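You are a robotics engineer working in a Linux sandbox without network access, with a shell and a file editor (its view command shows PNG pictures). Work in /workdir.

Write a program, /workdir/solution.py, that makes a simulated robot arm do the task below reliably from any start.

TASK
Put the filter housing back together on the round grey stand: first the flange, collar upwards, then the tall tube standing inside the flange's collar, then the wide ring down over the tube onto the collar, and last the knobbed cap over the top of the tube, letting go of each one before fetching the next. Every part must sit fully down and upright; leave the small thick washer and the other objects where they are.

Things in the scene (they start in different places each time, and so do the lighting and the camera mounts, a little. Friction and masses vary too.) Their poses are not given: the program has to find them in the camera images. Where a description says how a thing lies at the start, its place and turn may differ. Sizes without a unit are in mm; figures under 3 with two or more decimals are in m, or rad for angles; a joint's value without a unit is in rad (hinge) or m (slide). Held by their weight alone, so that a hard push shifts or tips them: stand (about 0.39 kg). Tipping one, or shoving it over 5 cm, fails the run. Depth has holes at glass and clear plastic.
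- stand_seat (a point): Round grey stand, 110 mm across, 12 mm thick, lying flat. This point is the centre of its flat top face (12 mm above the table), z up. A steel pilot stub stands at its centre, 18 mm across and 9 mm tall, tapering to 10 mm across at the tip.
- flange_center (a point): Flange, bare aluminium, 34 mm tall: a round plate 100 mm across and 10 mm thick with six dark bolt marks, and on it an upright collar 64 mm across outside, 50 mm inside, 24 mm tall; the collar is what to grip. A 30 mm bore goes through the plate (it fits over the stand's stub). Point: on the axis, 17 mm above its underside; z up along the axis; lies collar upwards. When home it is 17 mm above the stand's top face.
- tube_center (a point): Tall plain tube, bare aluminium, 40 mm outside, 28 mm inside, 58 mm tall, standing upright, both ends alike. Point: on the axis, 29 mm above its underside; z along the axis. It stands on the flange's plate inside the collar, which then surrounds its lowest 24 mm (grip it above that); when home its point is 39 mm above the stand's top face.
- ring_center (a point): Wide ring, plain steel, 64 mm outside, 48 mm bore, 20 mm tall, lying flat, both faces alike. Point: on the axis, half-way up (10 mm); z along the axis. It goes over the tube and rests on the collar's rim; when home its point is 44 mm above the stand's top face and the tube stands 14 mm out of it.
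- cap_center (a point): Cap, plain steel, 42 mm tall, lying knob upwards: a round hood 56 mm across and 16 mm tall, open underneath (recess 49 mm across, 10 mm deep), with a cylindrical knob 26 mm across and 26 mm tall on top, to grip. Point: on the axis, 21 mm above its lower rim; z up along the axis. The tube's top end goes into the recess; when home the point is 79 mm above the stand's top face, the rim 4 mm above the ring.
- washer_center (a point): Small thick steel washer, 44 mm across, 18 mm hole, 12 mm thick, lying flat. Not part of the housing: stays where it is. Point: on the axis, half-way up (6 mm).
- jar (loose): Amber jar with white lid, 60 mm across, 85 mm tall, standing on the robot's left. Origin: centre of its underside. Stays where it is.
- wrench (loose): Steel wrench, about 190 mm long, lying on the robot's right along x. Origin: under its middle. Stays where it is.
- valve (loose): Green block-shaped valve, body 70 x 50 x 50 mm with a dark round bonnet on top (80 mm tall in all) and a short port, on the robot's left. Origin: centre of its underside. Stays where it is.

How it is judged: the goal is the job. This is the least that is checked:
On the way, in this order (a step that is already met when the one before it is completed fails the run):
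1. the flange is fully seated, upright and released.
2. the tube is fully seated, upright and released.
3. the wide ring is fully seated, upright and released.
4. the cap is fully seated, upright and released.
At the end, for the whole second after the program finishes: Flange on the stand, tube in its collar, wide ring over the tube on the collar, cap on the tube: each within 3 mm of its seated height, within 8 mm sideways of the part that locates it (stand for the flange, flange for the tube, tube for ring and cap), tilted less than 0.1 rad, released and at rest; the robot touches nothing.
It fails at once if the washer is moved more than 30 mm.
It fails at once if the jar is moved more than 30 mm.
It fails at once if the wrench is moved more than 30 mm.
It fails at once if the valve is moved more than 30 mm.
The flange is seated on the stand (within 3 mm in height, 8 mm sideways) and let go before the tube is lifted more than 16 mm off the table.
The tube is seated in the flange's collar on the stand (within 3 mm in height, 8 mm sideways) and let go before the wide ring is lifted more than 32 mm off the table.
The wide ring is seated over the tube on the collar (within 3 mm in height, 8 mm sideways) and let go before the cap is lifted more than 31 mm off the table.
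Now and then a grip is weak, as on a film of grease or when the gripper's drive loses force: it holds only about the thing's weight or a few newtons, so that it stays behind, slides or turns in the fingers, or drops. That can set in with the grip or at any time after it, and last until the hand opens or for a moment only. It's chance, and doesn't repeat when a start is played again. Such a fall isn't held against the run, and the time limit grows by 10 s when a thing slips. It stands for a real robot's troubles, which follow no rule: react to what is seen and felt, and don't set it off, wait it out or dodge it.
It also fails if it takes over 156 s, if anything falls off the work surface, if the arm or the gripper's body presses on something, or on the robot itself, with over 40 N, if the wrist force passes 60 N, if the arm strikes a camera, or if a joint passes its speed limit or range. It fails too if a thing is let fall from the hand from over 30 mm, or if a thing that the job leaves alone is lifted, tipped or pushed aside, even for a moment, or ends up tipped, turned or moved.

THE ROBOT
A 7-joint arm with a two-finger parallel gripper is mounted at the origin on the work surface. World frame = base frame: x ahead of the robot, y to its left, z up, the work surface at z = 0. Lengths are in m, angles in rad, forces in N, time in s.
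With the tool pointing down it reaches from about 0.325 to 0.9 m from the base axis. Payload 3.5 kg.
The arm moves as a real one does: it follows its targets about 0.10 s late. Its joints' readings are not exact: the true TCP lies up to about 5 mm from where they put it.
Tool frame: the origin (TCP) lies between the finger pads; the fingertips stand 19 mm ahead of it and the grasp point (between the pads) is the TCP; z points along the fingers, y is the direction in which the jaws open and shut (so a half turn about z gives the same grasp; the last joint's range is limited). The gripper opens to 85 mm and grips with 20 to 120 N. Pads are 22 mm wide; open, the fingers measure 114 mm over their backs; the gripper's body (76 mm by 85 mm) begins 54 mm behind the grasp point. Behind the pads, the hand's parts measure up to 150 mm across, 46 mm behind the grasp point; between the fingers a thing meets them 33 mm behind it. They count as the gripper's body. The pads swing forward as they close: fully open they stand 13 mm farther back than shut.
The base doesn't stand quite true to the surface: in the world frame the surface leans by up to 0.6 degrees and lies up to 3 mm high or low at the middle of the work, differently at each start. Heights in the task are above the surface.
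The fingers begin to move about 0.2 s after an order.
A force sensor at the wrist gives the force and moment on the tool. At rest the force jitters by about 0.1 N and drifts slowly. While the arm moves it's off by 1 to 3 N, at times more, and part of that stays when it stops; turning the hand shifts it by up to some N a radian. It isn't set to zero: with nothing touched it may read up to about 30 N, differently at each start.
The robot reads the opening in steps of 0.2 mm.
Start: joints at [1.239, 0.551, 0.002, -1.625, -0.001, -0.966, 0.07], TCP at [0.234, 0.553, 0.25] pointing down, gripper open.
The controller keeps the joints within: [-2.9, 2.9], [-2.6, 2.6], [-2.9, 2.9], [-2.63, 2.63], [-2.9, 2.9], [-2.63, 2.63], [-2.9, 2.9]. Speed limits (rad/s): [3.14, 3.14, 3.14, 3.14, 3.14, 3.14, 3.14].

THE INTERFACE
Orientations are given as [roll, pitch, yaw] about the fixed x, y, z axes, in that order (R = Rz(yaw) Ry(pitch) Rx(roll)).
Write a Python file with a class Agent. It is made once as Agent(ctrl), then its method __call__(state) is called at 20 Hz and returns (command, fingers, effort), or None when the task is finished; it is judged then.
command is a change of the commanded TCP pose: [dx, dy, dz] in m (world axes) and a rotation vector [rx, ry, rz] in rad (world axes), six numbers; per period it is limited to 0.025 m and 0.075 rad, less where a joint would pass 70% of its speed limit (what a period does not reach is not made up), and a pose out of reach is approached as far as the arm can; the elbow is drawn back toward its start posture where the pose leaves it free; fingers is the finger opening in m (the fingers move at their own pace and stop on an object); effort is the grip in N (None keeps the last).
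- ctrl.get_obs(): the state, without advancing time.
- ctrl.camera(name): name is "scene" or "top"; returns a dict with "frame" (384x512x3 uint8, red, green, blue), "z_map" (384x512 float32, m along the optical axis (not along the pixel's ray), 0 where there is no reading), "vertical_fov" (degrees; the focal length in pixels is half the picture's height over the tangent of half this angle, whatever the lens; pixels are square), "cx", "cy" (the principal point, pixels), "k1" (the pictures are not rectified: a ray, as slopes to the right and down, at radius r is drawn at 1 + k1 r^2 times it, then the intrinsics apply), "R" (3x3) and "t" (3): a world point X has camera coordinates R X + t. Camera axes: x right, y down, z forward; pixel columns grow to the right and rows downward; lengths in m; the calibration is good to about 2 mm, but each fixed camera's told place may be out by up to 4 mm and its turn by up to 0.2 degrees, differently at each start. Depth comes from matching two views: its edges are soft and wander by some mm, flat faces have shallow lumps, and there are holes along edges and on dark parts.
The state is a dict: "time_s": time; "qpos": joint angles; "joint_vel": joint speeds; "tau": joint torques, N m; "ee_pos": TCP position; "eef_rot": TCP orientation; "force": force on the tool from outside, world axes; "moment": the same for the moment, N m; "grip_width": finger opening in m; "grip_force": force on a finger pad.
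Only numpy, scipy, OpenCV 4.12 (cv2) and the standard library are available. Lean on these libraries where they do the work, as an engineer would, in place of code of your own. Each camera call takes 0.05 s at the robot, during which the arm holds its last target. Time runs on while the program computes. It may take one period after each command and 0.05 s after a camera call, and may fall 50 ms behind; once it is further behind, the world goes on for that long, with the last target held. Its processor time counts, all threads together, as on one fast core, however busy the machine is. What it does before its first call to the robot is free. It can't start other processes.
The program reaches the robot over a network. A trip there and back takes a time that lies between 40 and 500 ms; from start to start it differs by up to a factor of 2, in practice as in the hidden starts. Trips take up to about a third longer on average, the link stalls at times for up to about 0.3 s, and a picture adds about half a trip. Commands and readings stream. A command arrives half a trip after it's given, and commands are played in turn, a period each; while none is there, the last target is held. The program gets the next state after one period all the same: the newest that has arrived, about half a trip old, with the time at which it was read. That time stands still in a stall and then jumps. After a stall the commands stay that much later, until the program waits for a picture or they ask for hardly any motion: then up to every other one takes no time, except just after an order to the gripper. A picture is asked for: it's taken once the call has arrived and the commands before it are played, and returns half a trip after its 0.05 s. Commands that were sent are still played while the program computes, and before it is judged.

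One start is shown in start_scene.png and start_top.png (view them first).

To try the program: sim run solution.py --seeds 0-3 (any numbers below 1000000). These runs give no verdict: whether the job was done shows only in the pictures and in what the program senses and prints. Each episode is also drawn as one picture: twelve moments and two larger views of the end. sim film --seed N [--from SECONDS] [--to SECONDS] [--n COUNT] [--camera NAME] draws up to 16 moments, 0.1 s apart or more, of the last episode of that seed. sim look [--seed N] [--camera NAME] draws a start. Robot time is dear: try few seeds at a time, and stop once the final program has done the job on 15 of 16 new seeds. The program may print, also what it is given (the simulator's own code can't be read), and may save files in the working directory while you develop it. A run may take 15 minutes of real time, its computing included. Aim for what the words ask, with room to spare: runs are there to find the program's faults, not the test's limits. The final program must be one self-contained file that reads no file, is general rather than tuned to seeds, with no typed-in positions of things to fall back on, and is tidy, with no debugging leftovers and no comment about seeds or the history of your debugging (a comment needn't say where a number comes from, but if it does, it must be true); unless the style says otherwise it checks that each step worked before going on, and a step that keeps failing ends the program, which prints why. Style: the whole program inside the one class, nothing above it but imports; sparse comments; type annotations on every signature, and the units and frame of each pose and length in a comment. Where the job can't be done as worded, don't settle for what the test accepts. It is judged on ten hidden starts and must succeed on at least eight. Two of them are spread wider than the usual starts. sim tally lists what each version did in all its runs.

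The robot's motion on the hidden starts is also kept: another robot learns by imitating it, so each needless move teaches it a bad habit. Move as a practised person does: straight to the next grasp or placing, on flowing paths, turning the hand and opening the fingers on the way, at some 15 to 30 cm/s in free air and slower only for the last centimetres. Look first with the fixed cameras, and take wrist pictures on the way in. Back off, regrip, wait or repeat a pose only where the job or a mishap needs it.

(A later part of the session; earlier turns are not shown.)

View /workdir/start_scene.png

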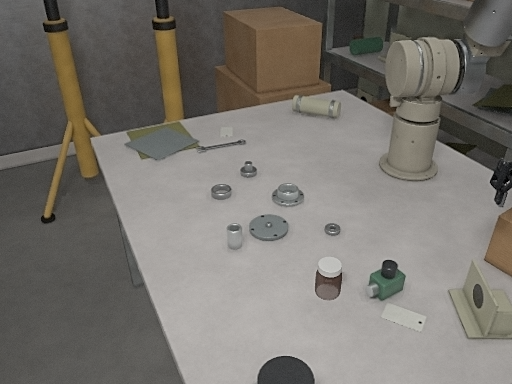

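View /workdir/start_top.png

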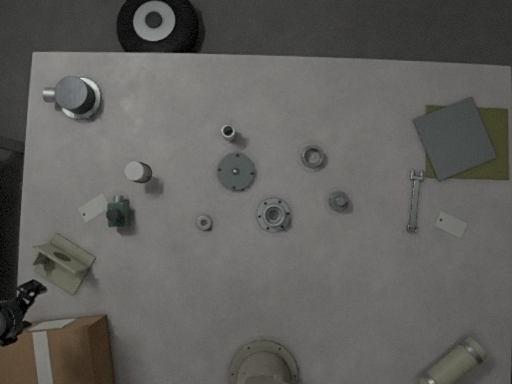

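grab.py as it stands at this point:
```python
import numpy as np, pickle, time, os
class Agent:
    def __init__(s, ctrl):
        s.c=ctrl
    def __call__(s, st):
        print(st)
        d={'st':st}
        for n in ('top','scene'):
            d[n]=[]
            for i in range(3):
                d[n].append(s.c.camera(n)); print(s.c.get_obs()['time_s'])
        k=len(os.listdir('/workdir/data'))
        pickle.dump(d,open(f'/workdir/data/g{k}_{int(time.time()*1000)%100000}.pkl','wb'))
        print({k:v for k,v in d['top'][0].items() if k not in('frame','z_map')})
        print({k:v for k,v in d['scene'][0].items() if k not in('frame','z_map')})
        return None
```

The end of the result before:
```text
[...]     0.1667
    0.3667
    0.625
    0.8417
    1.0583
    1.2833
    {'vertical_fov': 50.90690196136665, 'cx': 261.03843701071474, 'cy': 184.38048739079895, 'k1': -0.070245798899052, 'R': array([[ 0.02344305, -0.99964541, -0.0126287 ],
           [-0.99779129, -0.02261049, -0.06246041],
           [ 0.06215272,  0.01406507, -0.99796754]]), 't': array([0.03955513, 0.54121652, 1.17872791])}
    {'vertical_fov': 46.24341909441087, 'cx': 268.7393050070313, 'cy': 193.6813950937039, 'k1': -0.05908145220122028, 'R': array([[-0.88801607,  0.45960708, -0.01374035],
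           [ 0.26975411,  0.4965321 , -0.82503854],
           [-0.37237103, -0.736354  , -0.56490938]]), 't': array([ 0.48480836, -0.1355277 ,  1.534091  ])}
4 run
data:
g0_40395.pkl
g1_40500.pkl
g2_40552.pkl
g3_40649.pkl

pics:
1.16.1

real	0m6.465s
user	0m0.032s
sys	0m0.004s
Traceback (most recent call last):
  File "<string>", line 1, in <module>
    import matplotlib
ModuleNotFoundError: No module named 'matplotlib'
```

```bash
cd /workdir; sim run grab.py --seeds 4-15 >/dev/null; cat > v.py <<'E'
import numpy as np,cv2,pickle,glob
def load(k): return pickle.load(open(glob.glob(f'/workdir/data/g{k}_*')[0],'rb'))
def cloud(c):
    h,w=c['z_map'].shape; f=h/2/np.tan(np.radians(c['vertical_fov'])/2)
    u,v=np.meshgrid(np.arange(w),np.arange(h)); x=(u-c['cx'])/f;y=(v-c['cy'])/f
    a,b=x.copy(),y.copy()
    for i in range(8):
        s=1+c['k1']*(a*a+b*b);a=x/s;b=y/s
    z=c['z_map'];P=np.stack([a*z,b*z,z],-1)
    return (P-c['t'])@c['R']
if __name__=='__main__':
    d=load(0); rows=[]
    for n,(x0,y0) in (('top',(180,105)),('scene',(180,140))):
        c=d[n][0];P=cloud(c)
        H=cv2.applyColorMap(np.clip((P[...,2]+.01)/.08*255,0,255).astype('u1'),cv2.COLORMAP_TURBO);H[c['z_map']==0]=0
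        rows.append(np.hstack([cv2.resize(im[y0:y0+140,x0:x0+190],None,fx=5,fy=5,interpolation=cv2.INTER_NEAREST) for im in (c['frame'][...,::-1],H)]))
    cv2.imwrite('a.png',np.vstack(rows))
    for n in('top','scene'):
        ims=[load(k)[n][0]['frame'][...,::-1] for k in range(16)]
        cv2.imwrite(n+'.png',np.vstack([np.hstack(ims[i*4:i*4+4]) for i in range(4)]))
E
python3 v.py; ls pics
```

View /workdir/a.png

View /workdir/top.png

View /workdir/scene.png

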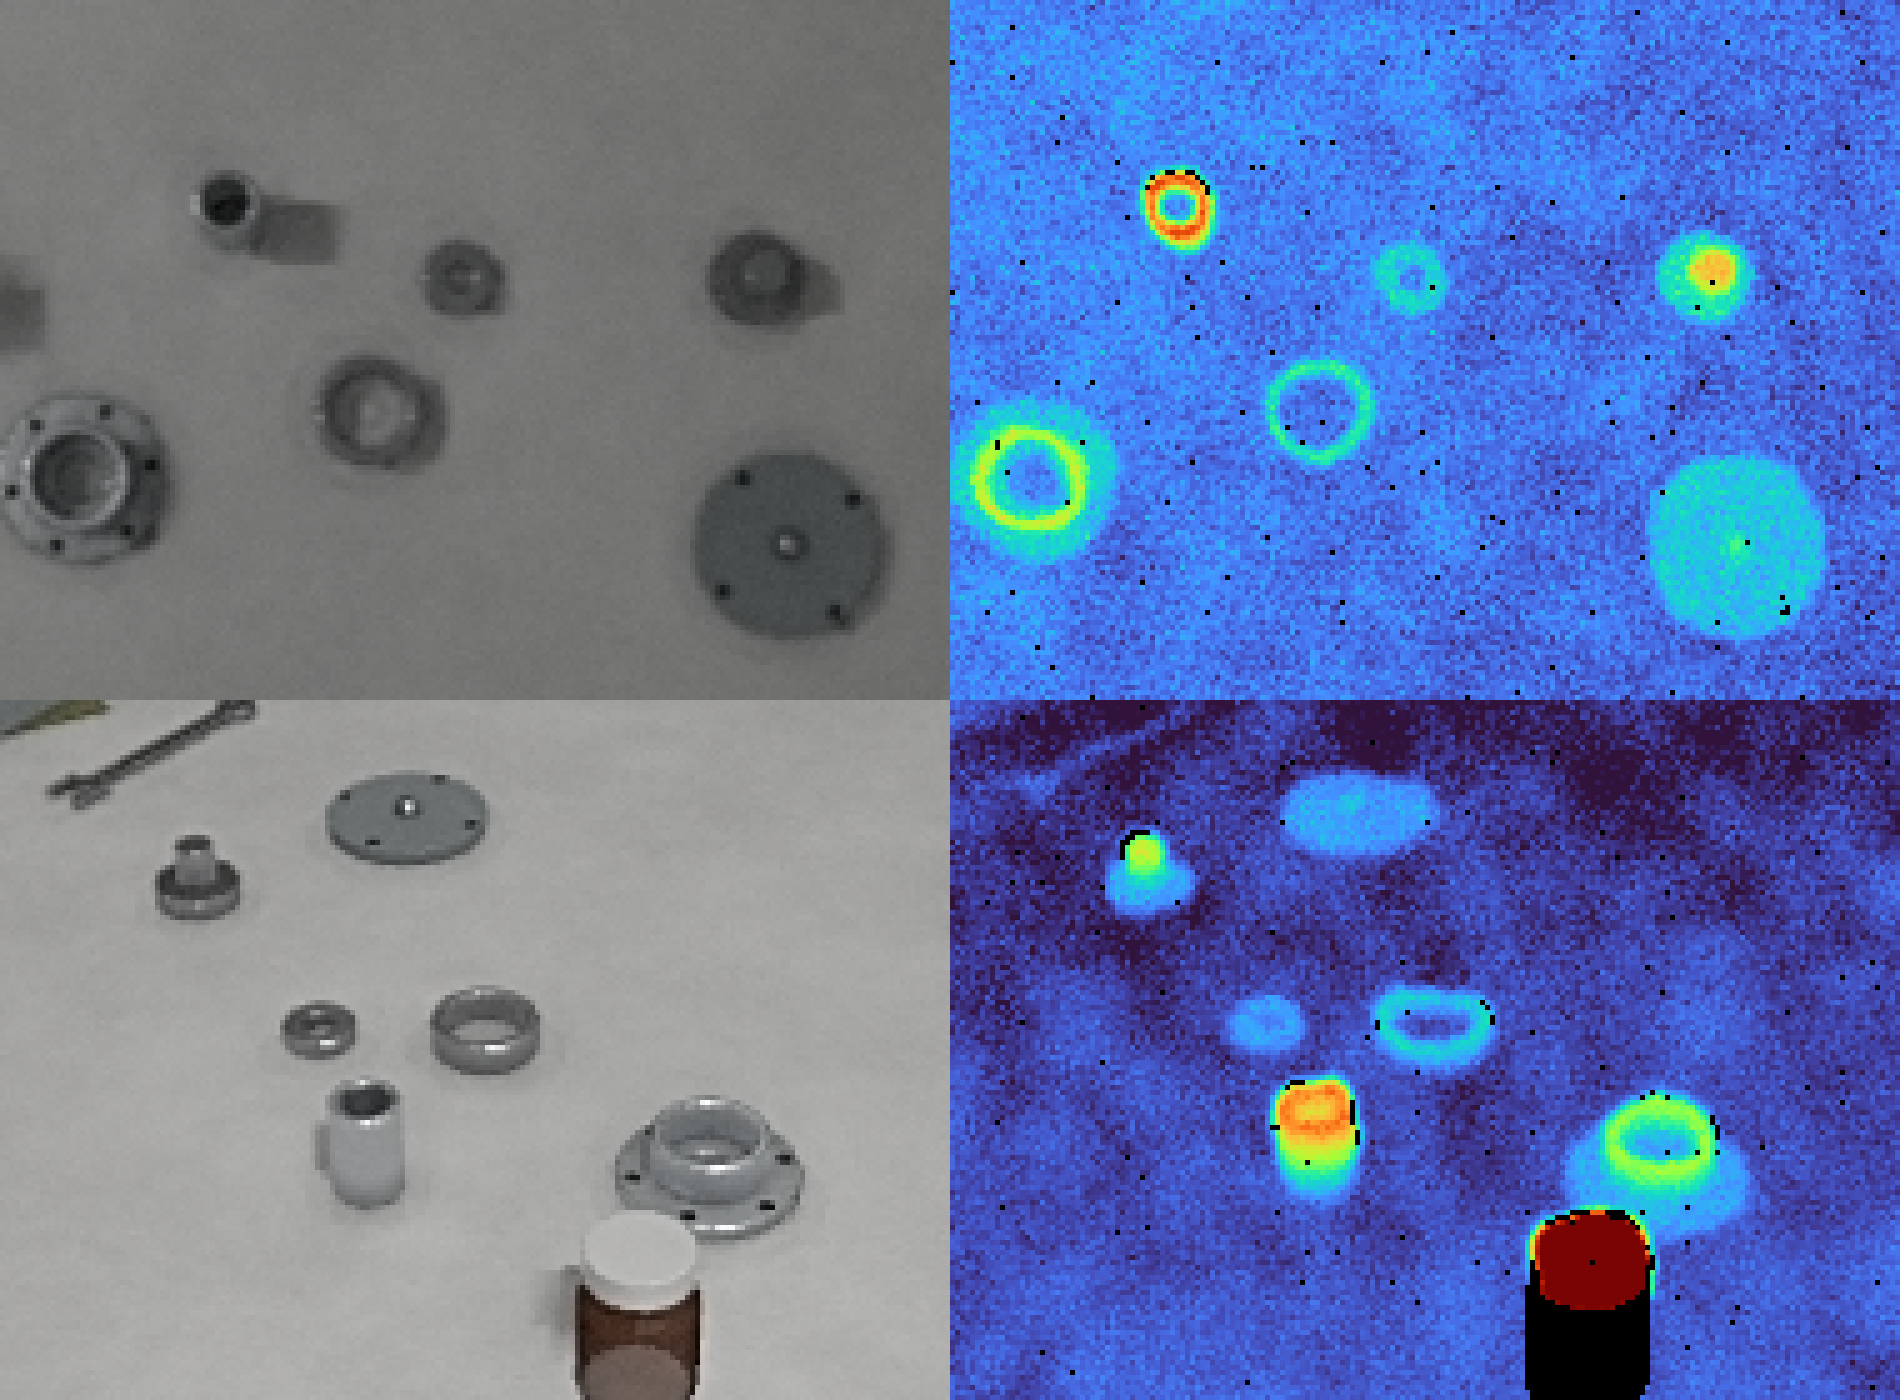

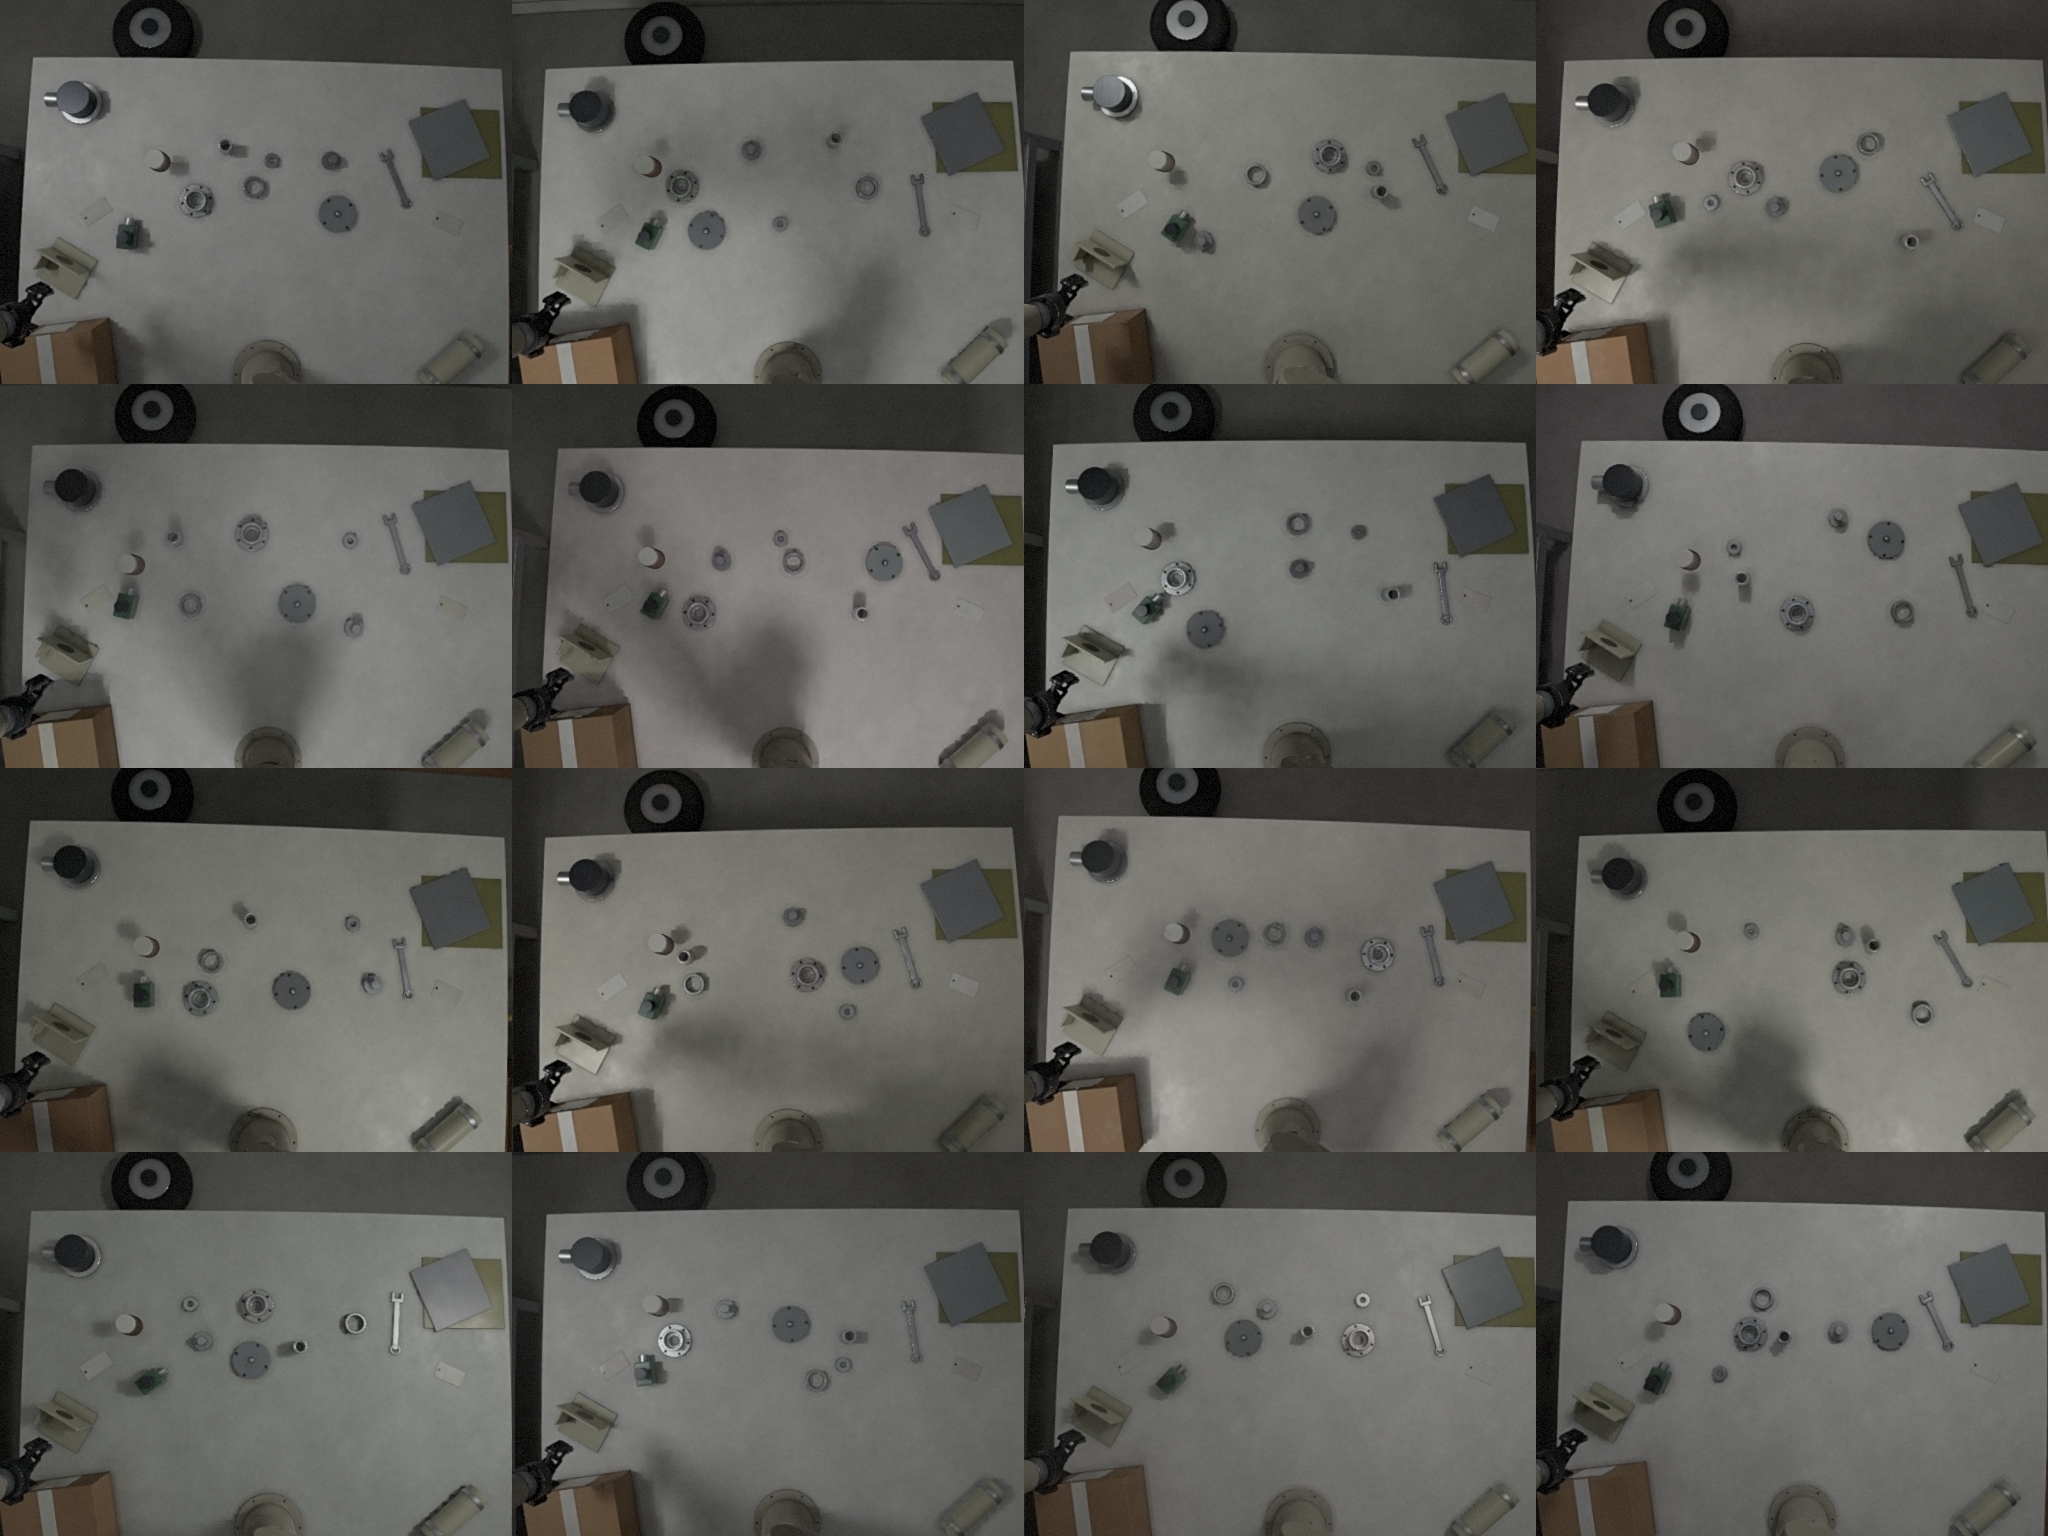

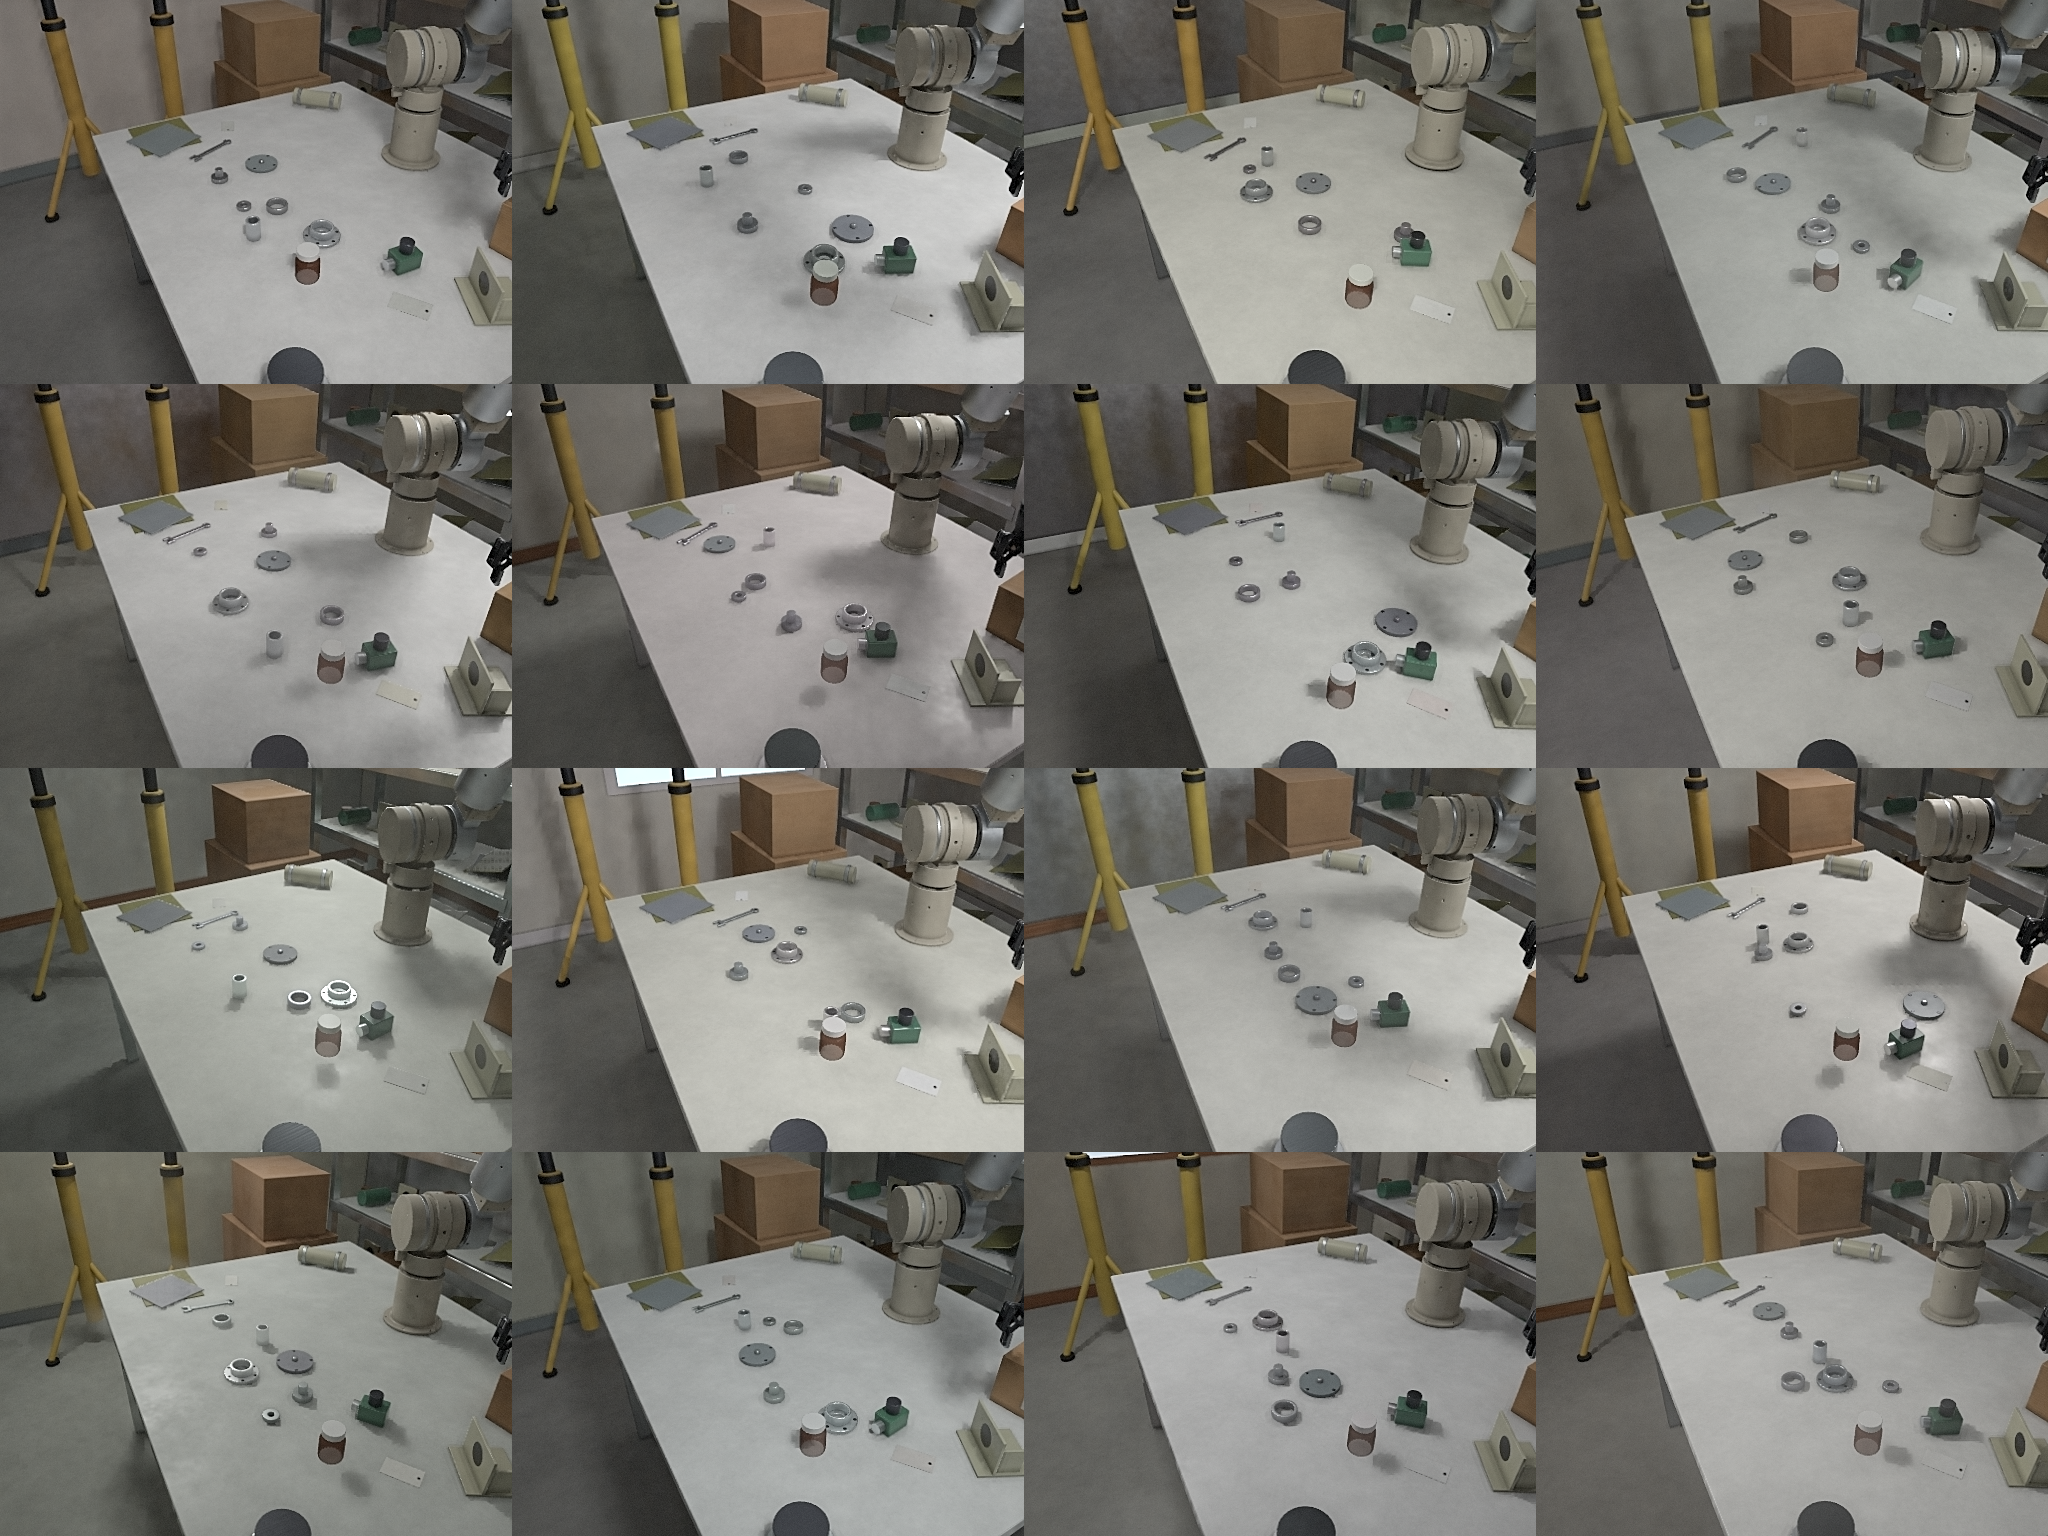

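```bash
cd /workdir; cat > p.py <<'E'
from v import *
import time
from scipy import ndimage
PROF={'stand':[(0,7,19),(7,55,12)],'flange':[(15,25,10),(25,32,34),(32,50,10)],'tube':[(14,20,58)],'ring':[(24,32,20)],'cap':[(0,13,42),(13,28,16)],'washer':[(9,22,12)]}
def plane(P,ok):
    q=P[::4,::4][ok[::4,::4]]
    q=q[(np.abs(q[:,2])<.02)&(q[:,0]>.25)&(q[:,0]<.8)&(np.abs(q[:,1])<.45)]
    A=np.c_[q[:,:2],np.ones(len(q))];m=np.ones(len(q),bool)
    for th in (.008,.005,.005):
        c=np.linalg.lstsq(A[m],q[m,2],rcond=None)[0];r=q[:,2]-A@c;m=np.abs(r)<th
    return c,r[m].std()
G=.002
def hmap(P,ok,pl):
    q=P[ok];h=q[:,2]-q[:,:2]@pl[:2]-pl[2]
    i=np.round((q[:,0]-.1)/G).astype(int);j=np.round((q[:,1]+.65)/G).astype(int)
    m=(i>=0)&(i<425)&(j>=0)&(j<650)
    H=np.full((425,650),-1,'f4');np.maximum.at(H,(i[m],j[m]),h[m])
    D=cv2.dilate(H,np.ones((3,3)));
    idx=ndimage.distance_transform_edt(H==-1,return_indices=True)
    return H,H[tuple(idx[1])],idx[0]
def templ(n):
    R=PROF[n][-1][1]+8;k=int(R/2)+3;y,x=np.mgrid[-k:k+1,-k:k+1]*2.;r=np.hypot(x,y);T=np.zeros_like(r)
    for a,b,h in PROF[n]:T[(r>=a)&(r<b)]=h*1e-3
    return cv2.GaussianBlur(T,(0,0),1.2).astype('f4'),(r<=R).astype('f4')
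def detect(c):
    P=cloud(c);ok=c['z_map']>0;pl,sd=plane(P,ok);H0,H,dist=hmap(P,ok,pl);out={}
    V=(H0>-1).astype('f4');Hc=np.clip(H0,-.005,.1)*V
    for n in PROF:
        T,M=templ(n);f=lambda a,k:cv2.filter2D(a,-1,k)
        e=f(Hc*Hc,M)-2*f(Hc,T*M)+f(V,T*T*M);E=e/np.maximum(f(V,T*T*M),1e-9);E[f(V,M)<.3*M.sum()]=9
        i,j=np.unravel_index(E.argmin(),E.shape);b=E[i,j];cv2.circle(E,(int(j),int(i)),15,9,-1)
        out[n]=(np.array([.1+i*G,-.65+j*G]),b,E.min())
    return out,pl,sd
if __name__=='__main__':
  for k in range(16):
    d=load(k);t=time.time();o,pl,sd=detect(d['top'][0]);t=time.time()-t
    c=d['scene'][0];pl2,sd2=plane(cloud(c),c['z_map']>0)
    z=[x['z_map'][100:250,150:350] for x in d['top']];m=(z[0]>0)&(z[1]>0)
    print(k,'%.2f'%t,'top',np.round([pl[0]*1e3,pl[1]*1e3,(pl[2]+.5*pl[0])*1e3,sd*1e3],1),'scene',np.round([pl2[0]*1e3,pl2[1]*1e3,(pl2[2]+.5*pl2[0])*1e3,sd2*1e3],1),'tn %.1f'%((z[0]-z[1])[m].std()*707))
    print('   ',' '.join('%s(%.3f %.3f|%.2f %.2f)'%(n[0],*v[0],v[1],v[2]) for n,v in o.items()))
  d=load(0);ims=[]
  for c in d['top']:
    P=cloud(c);H=cv2.applyColorMap(np.clip((P[...,2]+.01)/.08*255,0,255).astype('u1'),cv2.COLORMAP_TURBO);ims.append(np.hstack([cv2.resize(i[130:240,170:365],None,fx=5,fy=5,interpolation=cv2.INTER_NEAREST) for i in (H,cv2.convertScaleAbs(c['frame'],alpha=1.8))]))
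  cv2.imwrite('a.png',np.vstack(ims))
E
python3 p.py
```

View /workdir/a.png

```text
0 0.36 top [4.7 6.2 1.4 2.3] scene [ 3.1  9.  -4.8  2. ] tn 2.5
    s(0.480 -0.204|0.06 0.22) f(0.512 0.216|0.08 0.40) t(0.670 0.132|0.22 0.50) r(0.556 0.048|0.14 0.58) c(0.642 -0.184|0.03 0.41) w(0.636 -0.006|0.17 0.42)
1 0.34 top [-10.    3.2  -1.8   2.2] scene [-7.5  0.2 -3.7  1.9] tn 2.5
    s(0.424 0.238|0.06 0.20) f(0.560 0.312|0.10 0.39) t(0.688 -0.146|0.27 0.53) r(0.546 -0.244|0.18 0.62) c(0.666 0.102|0.03 0.41) w(0.442 0.016|0.19 0.45)
2 0.33 top [10.4  0.5  0.6  2.2] scene [10.4 -0.3 -5.9  1.9] tn 2.5
    s(0.454 -0.042|0.08 0.21) f(0.630 -0.078|0.07 0.40) t(0.526 -0.222|0.30 0.50) r(0.568 0.140|0.12 0.60) c(0.368 0.294|0.03 0.39) w(0.596 -0.212|0.18 0.52)
3 0.34 top [ 0.3  6.4 -1.1  2.2] scene [-4.   5.5  5.6  1.9] tn 2.4
    s(0.596 -0.096|0.07 0.22) f(0.582 0.176|0.09 0.39) t(0.398 -0.298|0.31 0.48) r(0.682 -0.186|0.19 0.59) c(0.494 0.090|0.04 0.41) w(0.510 0.276|0.21 0.44)
4 0.32 top [-6.3 -1.6  6.4  2.3] scene [-7.3 -0.1  1.9  1.9] tn 2.5
    s(0.462 -0.082|0.07 0.20) f(0.668 0.052|0.07 0.38) t(0.650 0.278|0.26 0.52) r(0.452 0.232|0.17 0.63) c(0.392 -0.250|0.04 0.42) w(0.650 -0.238|0.19 0.48)
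5 0.34 top [-6.8 -2.1  4.2  2.3] scene [-7.7 -2.1  6.5  2. ] tn 2.5
    s(0.586 -0.290|0.07 0.22) f(0.428 0.264|0.08 0.37) t(0.436 -0.212|0.30 0.55) r(0.582 -0.018|0.14 0.59) c(0.586 0.198|0.04 0.42) w(0.658 0.022|0.18 0.47)
6 0.33 top [-1.4  9.7 -2.7  2.2] scene [-2.8  7.  -0.7  2. ] tn 2.5
    s(0.374 0.268|0.06 0.21) f(0.526 0.348|0.09 0.39) t(0.468 -0.278|0.37 0.48) r(0.682 -0.012|0.18 0.62) c(0.550 -0.014|0.03 0.40) w(0.656 -0.192|0.24 0.44)
7 0.33 top [ 7.4  7.1 -3.9  2.2] scene [2.6 7.7 2.9 1.9] tn 2.5
    s(0.654 -0.214|0.07 0.22) f(0.424 0.044|0.06 0.40) t(0.520 0.204|0.25 0.52) r(0.438 -0.262|0.22 0.58) c(0.714 -0.066|0.04 0.38) w(0.616 0.240|0.20 0.45)
8 0.32 top [-4.3 -0.5  1.5  2.2] scene [-1.8 -5.6 -1.8  1.9] tn 2.5
    s(0.446 -0.076|0.07 0.22) f(0.416 0.194|0.08 0.39) t(0.648 0.052|0.18 0.50) r(0.526 0.164|0.15 0.58) c(0.470 -0.316|0.06 0.40) w(0.652 -0.254|0.14 0.46)
9 0.33 top [-6.4 -3.8 -2.   2.2] scene [-5.5 -2.2 -2.8  2. ] tn 2.5
    s(0.522 -0.224|0.06 0.21) f(0.498 -0.068|0.07 0.40) t(0.558 0.288|0.30 0.47) r(0.478 0.270|0.15 0.62) c(0.674 -0.030|0.06 0.40) w(0.384 -0.184|0.17 0.49)
10 0.32 top [-8.2  6.4  2.8  2.2] scene [-4.7  3.1  3.7  2. ] tn 2.5
    s(0.576 0.188|0.07 0.22) f(0.538 -0.256|0.13 0.40) t(0.414 -0.182|0.23 0.54) r(0.590 0.054|0.16 0.60) c(0.586 -0.066|0.04 0.39) w(0.438 0.166|0.16 0.49)
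11 0.34 top [ 1.4 -4.6 -1.6  2.3] scene [ 1.5 -4.3 -4.   2. ] tn 2.5
    s(0.322 0.322|0.08 0.21) f(0.482 -0.108|0.08 0.38) t(0.574 -0.174|0.33 0.52) r(0.372 -0.324|0.18 0.59) c(0.606 -0.098|0.04 0.39) w(0.624 0.184|0.19 0.50)
12 0.35 top [ 9.  -2.7 -2.7  2.3] scene [10.7 -7.9  1.   1.9] tn 2.5
    s(0.492 0.054|0.07 0.19) f(0.654 0.040|0.11 0.38) t(0.530 -0.086|0.15 0.51) r(0.602 -0.254|0.18 0.59) c(0.546 0.198|0.04 0.41) w(0.656 0.238|0.21 0.43)
13 0.34 top [-4.4  2.5  3.9  2.3] scene [-4.1 -0.1  2.1  1.9] tn 2.5
    s(0.594 -0.016|0.07 0.22) f(0.546 0.332|0.08 0.40) t(0.554 -0.182|0.19 0.52) r(0.426 -0.090|0.18 0.62) c(0.640 0.178|0.04 0.39) w(0.468 -0.168|0.24 0.45)
14 0.34 top [ 0.4  9.3 -1.4  2.3] scene [ 3.5  9.3 -7.8  2. ] tn 2.5
    s(0.542 0.174|0.07 0.22) f(0.542 -0.168|0.09 0.38) t(0.560 -0.016|0.18 0.51) r(0.676 0.238|0.21 0.60) c(0.634 0.106|0.03 0.41) w(0.660 -0.180|0.19 0.35)
15 0.32 top [ 4.4 -4.8  1.1  2.2] scene [ 6.3 -2.  -5.6  2. ] tn 2.5
    s(0.560 -0.250|0.07 0.23) f(0.540 0.166|0.06 0.39) t(0.532 0.066|0.14 0.50) r(0.650 0.130|0.15 0.60) c(0.556 -0.094|0.05 0.41) w(0.420 0.254|0.15 0.44)
```

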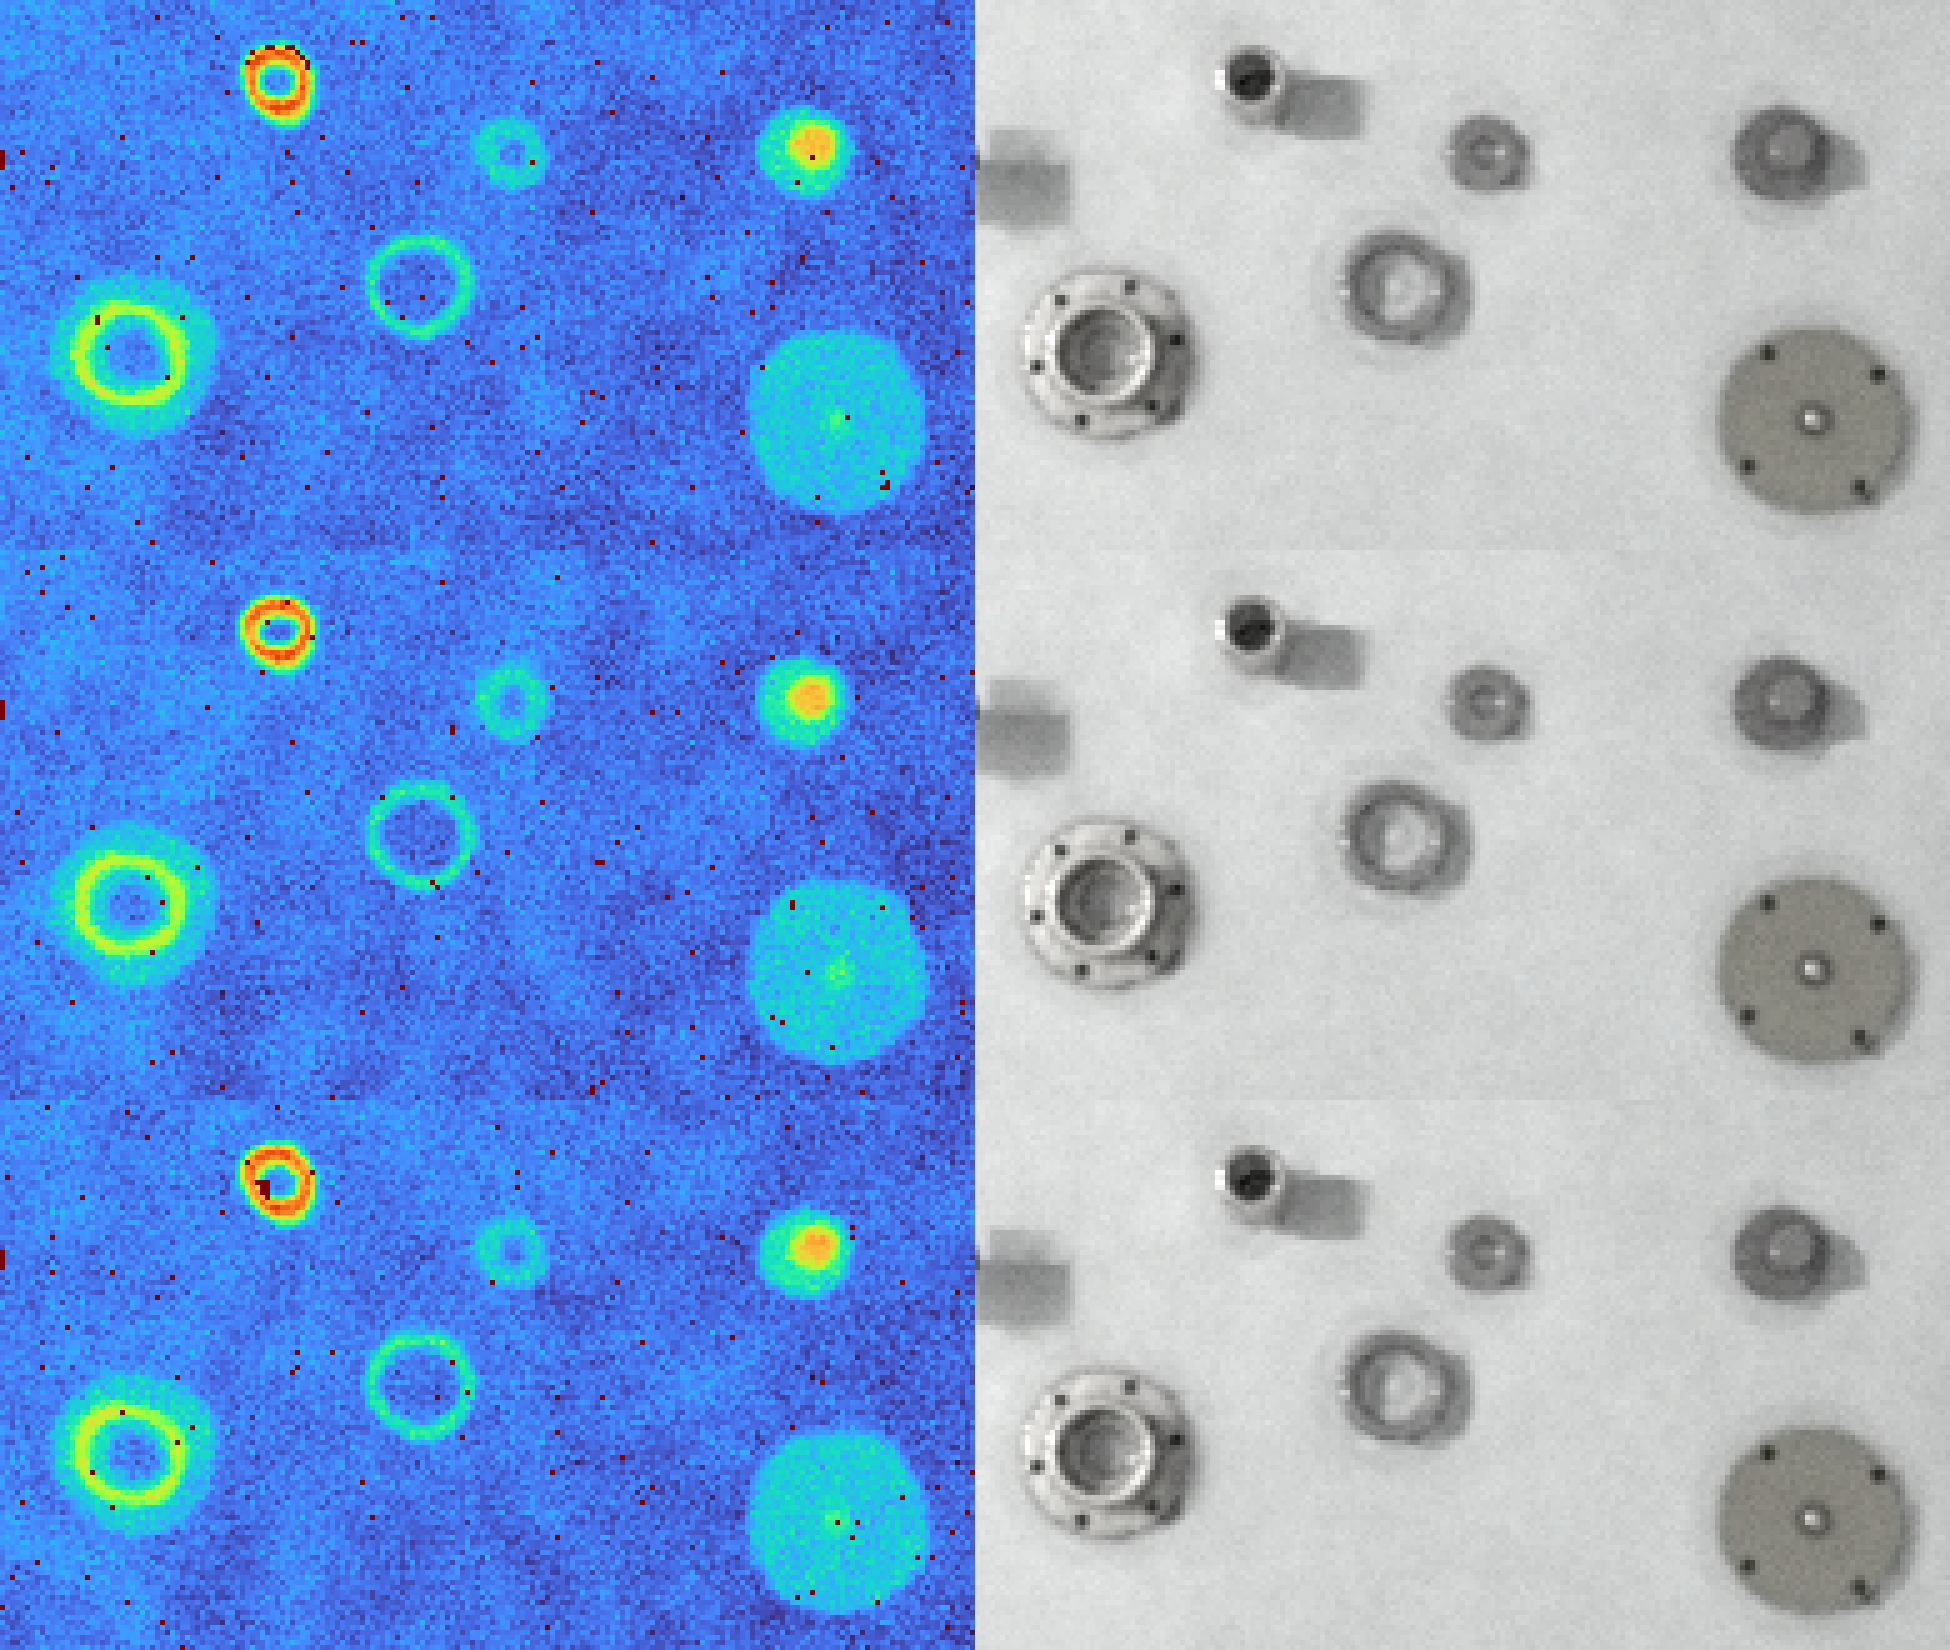

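```bash
cd /workdir; cat > q.py <<'E'
from p import *
SOL={'stand':[(0,55,0,12),(0,7,12,21)],'flange':[(15,50,0,10),(25,32,10,34)],'tube':[(14,20,0,58)],'ring':[(24,32,0,20)],'cap':[(0,28,0,16),(0,13,16,42)],'washer':[(9,22,0,12)]}
SOL={k:np.array(v)*1e-3 for k,v in SOL.items()}
def proj(c,X):
    p=X@c['R'].T+c['t'];s=p[...,:2]/p[...,2:];f=192/np.tan(np.radians(c['vertical_fov'])/2)
    return s*(1+c['k1']*(s*s).sum(-1,keepdims=True))*f+[c['cx'],c['cy']]
def inside(S,Q):
    r=np.hypot(Q[...,0],Q[...,1]);m=np.zeros(r.shape,bool)
    for a,b,z0,z1 in S:m|=(r>a+2e-4-(a==0))&(r<b-2e-4)&(Q[...,2]>z0)&(Q[...,2]<z1-2e-4)
    return m
def edges(c,S,o):
    eye=-c['R'].T@c['t'];v=eye-o;v/=np.linalg.norm(v);Q=[];T=[]
    side=np.cross([0,0,1],v);side/=np.linalg.norm(side)
    for a,b,z0,z1 in S:
        for r,z in ((b,z1),(b,z0),(a,z1),(a,z0)):
            if r==0:continue
            t=np.arange(0,2*np.pi,.002/r);Q.append(np.c_[r*np.cos(t),r*np.sin(t),0*t+z]);T.append(np.c_[-np.sin(t),np.cos(t),0*t])
        z=np.arange(z0,z1,.002/np.hypot(*v[:2]))
        for s in(-1,1):Q.append(s*b*side+z[:,None]*[0,0,1]);T.append(np.tile([0,0,1.],(len(z),1)))
    Q=np.vstack(Q);T=np.vstack(T)
    m=~inside(S,Q[:,None]+np.arange(.001,.1,.002)[:,None]*v).any(1)
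    return Q[m],T[m]
def rgbfit(c,n,o,rng=.006,img=None,sig=.6,sat=.06):
    Q,T=edges(c,SOL[n],o);u=proj(c,Q+o);t=proj(c,Q+o+T*1e-3)-u;t/=np.linalg.norm(t,axis=1,keepdims=True)
    I=np.log(cv2.GaussianBlur(c['frame'].astype('f4').mean(2),(0,0),sig)+10)
    g=np.arange(-rng,rng+1e-6,.0004);D=np.stack(np.meshgrid(g,g,[0],indexing='ij'),-1).reshape(-1,3)
    du=proj(c,o+D)-proj(c,o);U=(u[None]+du[:,None]).astype('f4');N=(np.c_[-t[:,1],t[:,0]]*.6).astype('f4')
    G_=np.abs(cv2.remap(I,U+N,None,cv2.INTER_CUBIC)-cv2.remap(I,U-N,None,cv2.INTER_CUBIC))
    s=(G_/(G_+sat)).mean(1);return o+D[s.argmax()],s.max()
def depthfit(c,n,o,pl):
    P=cloud(c);u=proj(c,o+[0,0,.02]).round().astype(int);k=26
    sl=np.s_[u[1]-k:u[1]+k,u[0]-k:u[0]+k];P=P[sl];ok=c['z_map'][sl]>0;h=P[...,2]-P[...,:2]@pl[:2]-pl[2]
    eye=-c['R'].T@c['t'];c2=dict(c,z_map=np.ones((384,512)));ray=cloud(c2)[sl]-eye;ray/=ray[...,2:]
    ray=cv2.resize(ray,None,fx=3,fy=3)
    def render(o):
        H=np.zeros(ray.shape[:2])
        for z in np.arange(.002,SOL[n][:,3].max()+1e-4,.002):
            Q=eye+ray*(o[2]+z-eye[2])-o;Q[...,2]=z-3e-4;H[inside(SOL[n],Q)]=z
        return cv2.GaussianBlur(cv2.resize(H,None,fx=1/3,fy=1/3,interpolation=cv2.INTER_AREA),(0,0),.9).astype('f4')
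    H=render(o);W=(cv2.dilate(H,np.ones((3,3)))>.001)&ok
    best=[]
    g=np.arange(-.005,.0051,.0004)
    for a in g:
        for b in g:
            d=np.array([a,b,0]);du=proj(c,o+d)-proj(c,o)
            H2=cv2.warpAffine(H,np.array([[1,0,du[0]],[0,1,du[1]]]),H.shape[::-1],flags=cv2.INTER_CUBIC);best.append((((H2-h)[W]**2).mean(),a,b))
    e,a,b=min(best);return o+[a,b,0],e**.5
if __name__=='__main__':
  R={n:[] for n in SOL}
  for k in range(16):
    d=load(k);o,pl,sd=detect(d['top'][0]);A=[];c=d['scene'][0];pl2,_=plane(cloud(c),c['z_map']>0)
    for n in SOL:
        p=o[n][0];p=np.r_[p,p@pl[:2]+pl[2]]
        ds=np.array([depthfit(c,n,p,pl)[0] for c in d['top']]);dm=ds.mean(0)
        r=[rgbfit(c,n,dm,.004)[0] for c in d['top'][:2]]
        p2=dm.copy();p2[2]=p2[:2]@pl2[:2]+pl2[2]
        s=rgbfit(d['scene'][0],n,p2,.014)[0]
        A.append(np.r_[(p-dm)[:2],(ds[0]-ds[1])[:2]*.707,(r[0]-dm)[:2],(r[0]-r[1])[:2]*.707,(s-r[0])[:2],(s-dm)[:2]]*1e3)
    A=np.array(A);print(k,np.round(A[:,8:10],1).tolist());A[:,8:]-=np.median(A[:,8:],0)
    for n,a in zip(SOL,A):R[n].append(a)
  np.set_printoptions(precision=2,suppress=True,linewidth=150)
  print('coarse-dm | depth rep | rgb-dm | rgb rep | scene-rgb | scene-dm')
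  for n in R:print(n,'\n',np.mean(R[n],0),'\n',np.std(R[n],0))
E
time python3 q.py
```

```text
0 [[-3.2, 8.4], [-1.6, 11.6], [-3.6, 4.4], [-1.6, 6.8], [-5.2, 4.8], [-3.6, 6.0]]
1 [[2.8, -2.4], [4.8, -4.0], [4.4, -4.4], [6.0, -6.4], [6.0, -6.8], [3.2, -2.0]]
2 [[-1.6, -0.4], [-0.0, -4.8], [0.0, -3.6], [2.4, 2.8], [-5.2, -0.4], [1.2, -0.4]]
3 [[-4.4, -0.0], [-8.4, -0.4], [-7.2, 2.4], [-9.2, -2.0], [-6.0, 0.4], [-9.2, -2.8]]
4 [[4.0, 0.4], [4.8, 3.6], [8.4, 2.4], [9.6, 2.8], [6.4, -4.4], [10.0, 1.6]]
5 [[4.0, 4.4], [3.6, 6.8], [6.4, 2.4], [8.0, 6.8], [3.6, 7.6], [6.4, 6.4]]
6 [[0.8, 0.4], [1.2, -4.4], [2.4, -5.2], [4.8, -6.4], [0.4, -5.2], [2.8, -2.4]]
7 [[0.4, 8.4], [-1.6, 1.6], [-2.4, 3.6], [-5.6, 4.4], [0.4, 1.2], [-4.0, 4.8]]
8 [[-1.2, -3.2], [-0.4, 0.4], [2.8, 2.0], [1.6, 2.0], [-1.6, -2.0], [4.4, 0.0]]
9 [[-4.0, 3.6], [-4.4, 6.0], [-4.4, 0.8], [-8.0, 0.4], [-4.4, 6.0], [-4.8, 2.0]]
10 [[2.8, 9.6], [4.4, 6.8], [4.0, 7.6], [0.0, 13.2], [5.2, 4.8], [1.6, 10.0]]
11 [[-0.4, -0.8], [2.4, -0.8], [4.4, -2.8], [7.2, 1.6], [4.0, -8.8], [8.8, 1.6]]
12 [[1.6, 2.8], [-0.4, 2.8], [4.0, 6.8], [0.8, 13.6], [1.2, 5.6], [-0.8, 0.4]]
13 [[-1.6, 5.2], [-2.0, -0.0], [-4.0, 0.4], [-3.6, -4.4], [-6.0, 1.6], [-2.8, 2.0]]
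14 [[0.8, -2.0], [-5.6, -2.8], [-1.2, 1.6], [-3.2, -0.8], [-4.0, -2.0], [-2.8, 0.4]]
15 [[4.8, -2.8], [-0.8, -6.4], [1.6, -0.0], [0.4, 0.4], [5.2, -8.0], [1.2, -0.8]]
coarse-dm | depth rep | rgb-dm | rgb rep | scene-rgb | scene-dm
stand 
 [ 0.25 -0.1   0.14  0.05  0.25  0.3  -0.05  0.   -0.01  0.59  0.14  0.86] 
 [0.62 0.94 0.49 0.56 2.32 1.6  0.18 0.14 2.38 2.37 1.27 1.55]
flange 
 [ 0.22  0.01 -0.04  0.02  0.53  0.1   0.05 -0.09 -0.61 -0.39 -0.19 -0.31] 
 [0.8  0.65 0.42 0.38 1.03 2.21 0.18 0.22 1.32 2.4  1.12 2.31]
tube 
 [-0.21 -0.07 -0.05  0.05 -0.13  0.38  0.05  0.04  0.61 -0.24  0.39  0.11] 
 [0.86 0.88 0.61 0.59 1.25 1.3  0.21 0.22 0.99 2.09 0.55 2.06]
ring 
 [ 0.07  0.05 -0.12 -0.05 -0.77 -0.2  -0.18 -0.14  0.24  0.79 -0.64  0.56] 
 [0.69 0.93 0.41 0.69 2.45 2.12 0.63 1.37 2.27 3.27 1.24 2.49]
cap 
 [ 0.71  0.05  0.19  0.07 -0.6   0.47 -0.27  0.07 -0.36 -1.74 -1.06 -1.29] 
 [1.18 0.96 0.65 0.62 2.42 1.88 0.85 0.44 2.18 3.02 1.28 2.34]
washer 
 [-0.41 -0.28 -0.21 -0.09  0.2   0.32 -0.05 -0.23  0.36  0.29  0.46  0.59] 
 [0.82 0.73 0.8  0.83 2.16 1.68 1.2  0.74 1.92 1.68 1.   1.58]

real	0m26.282s
user	0m28.573s
sys	0m0.854s
```

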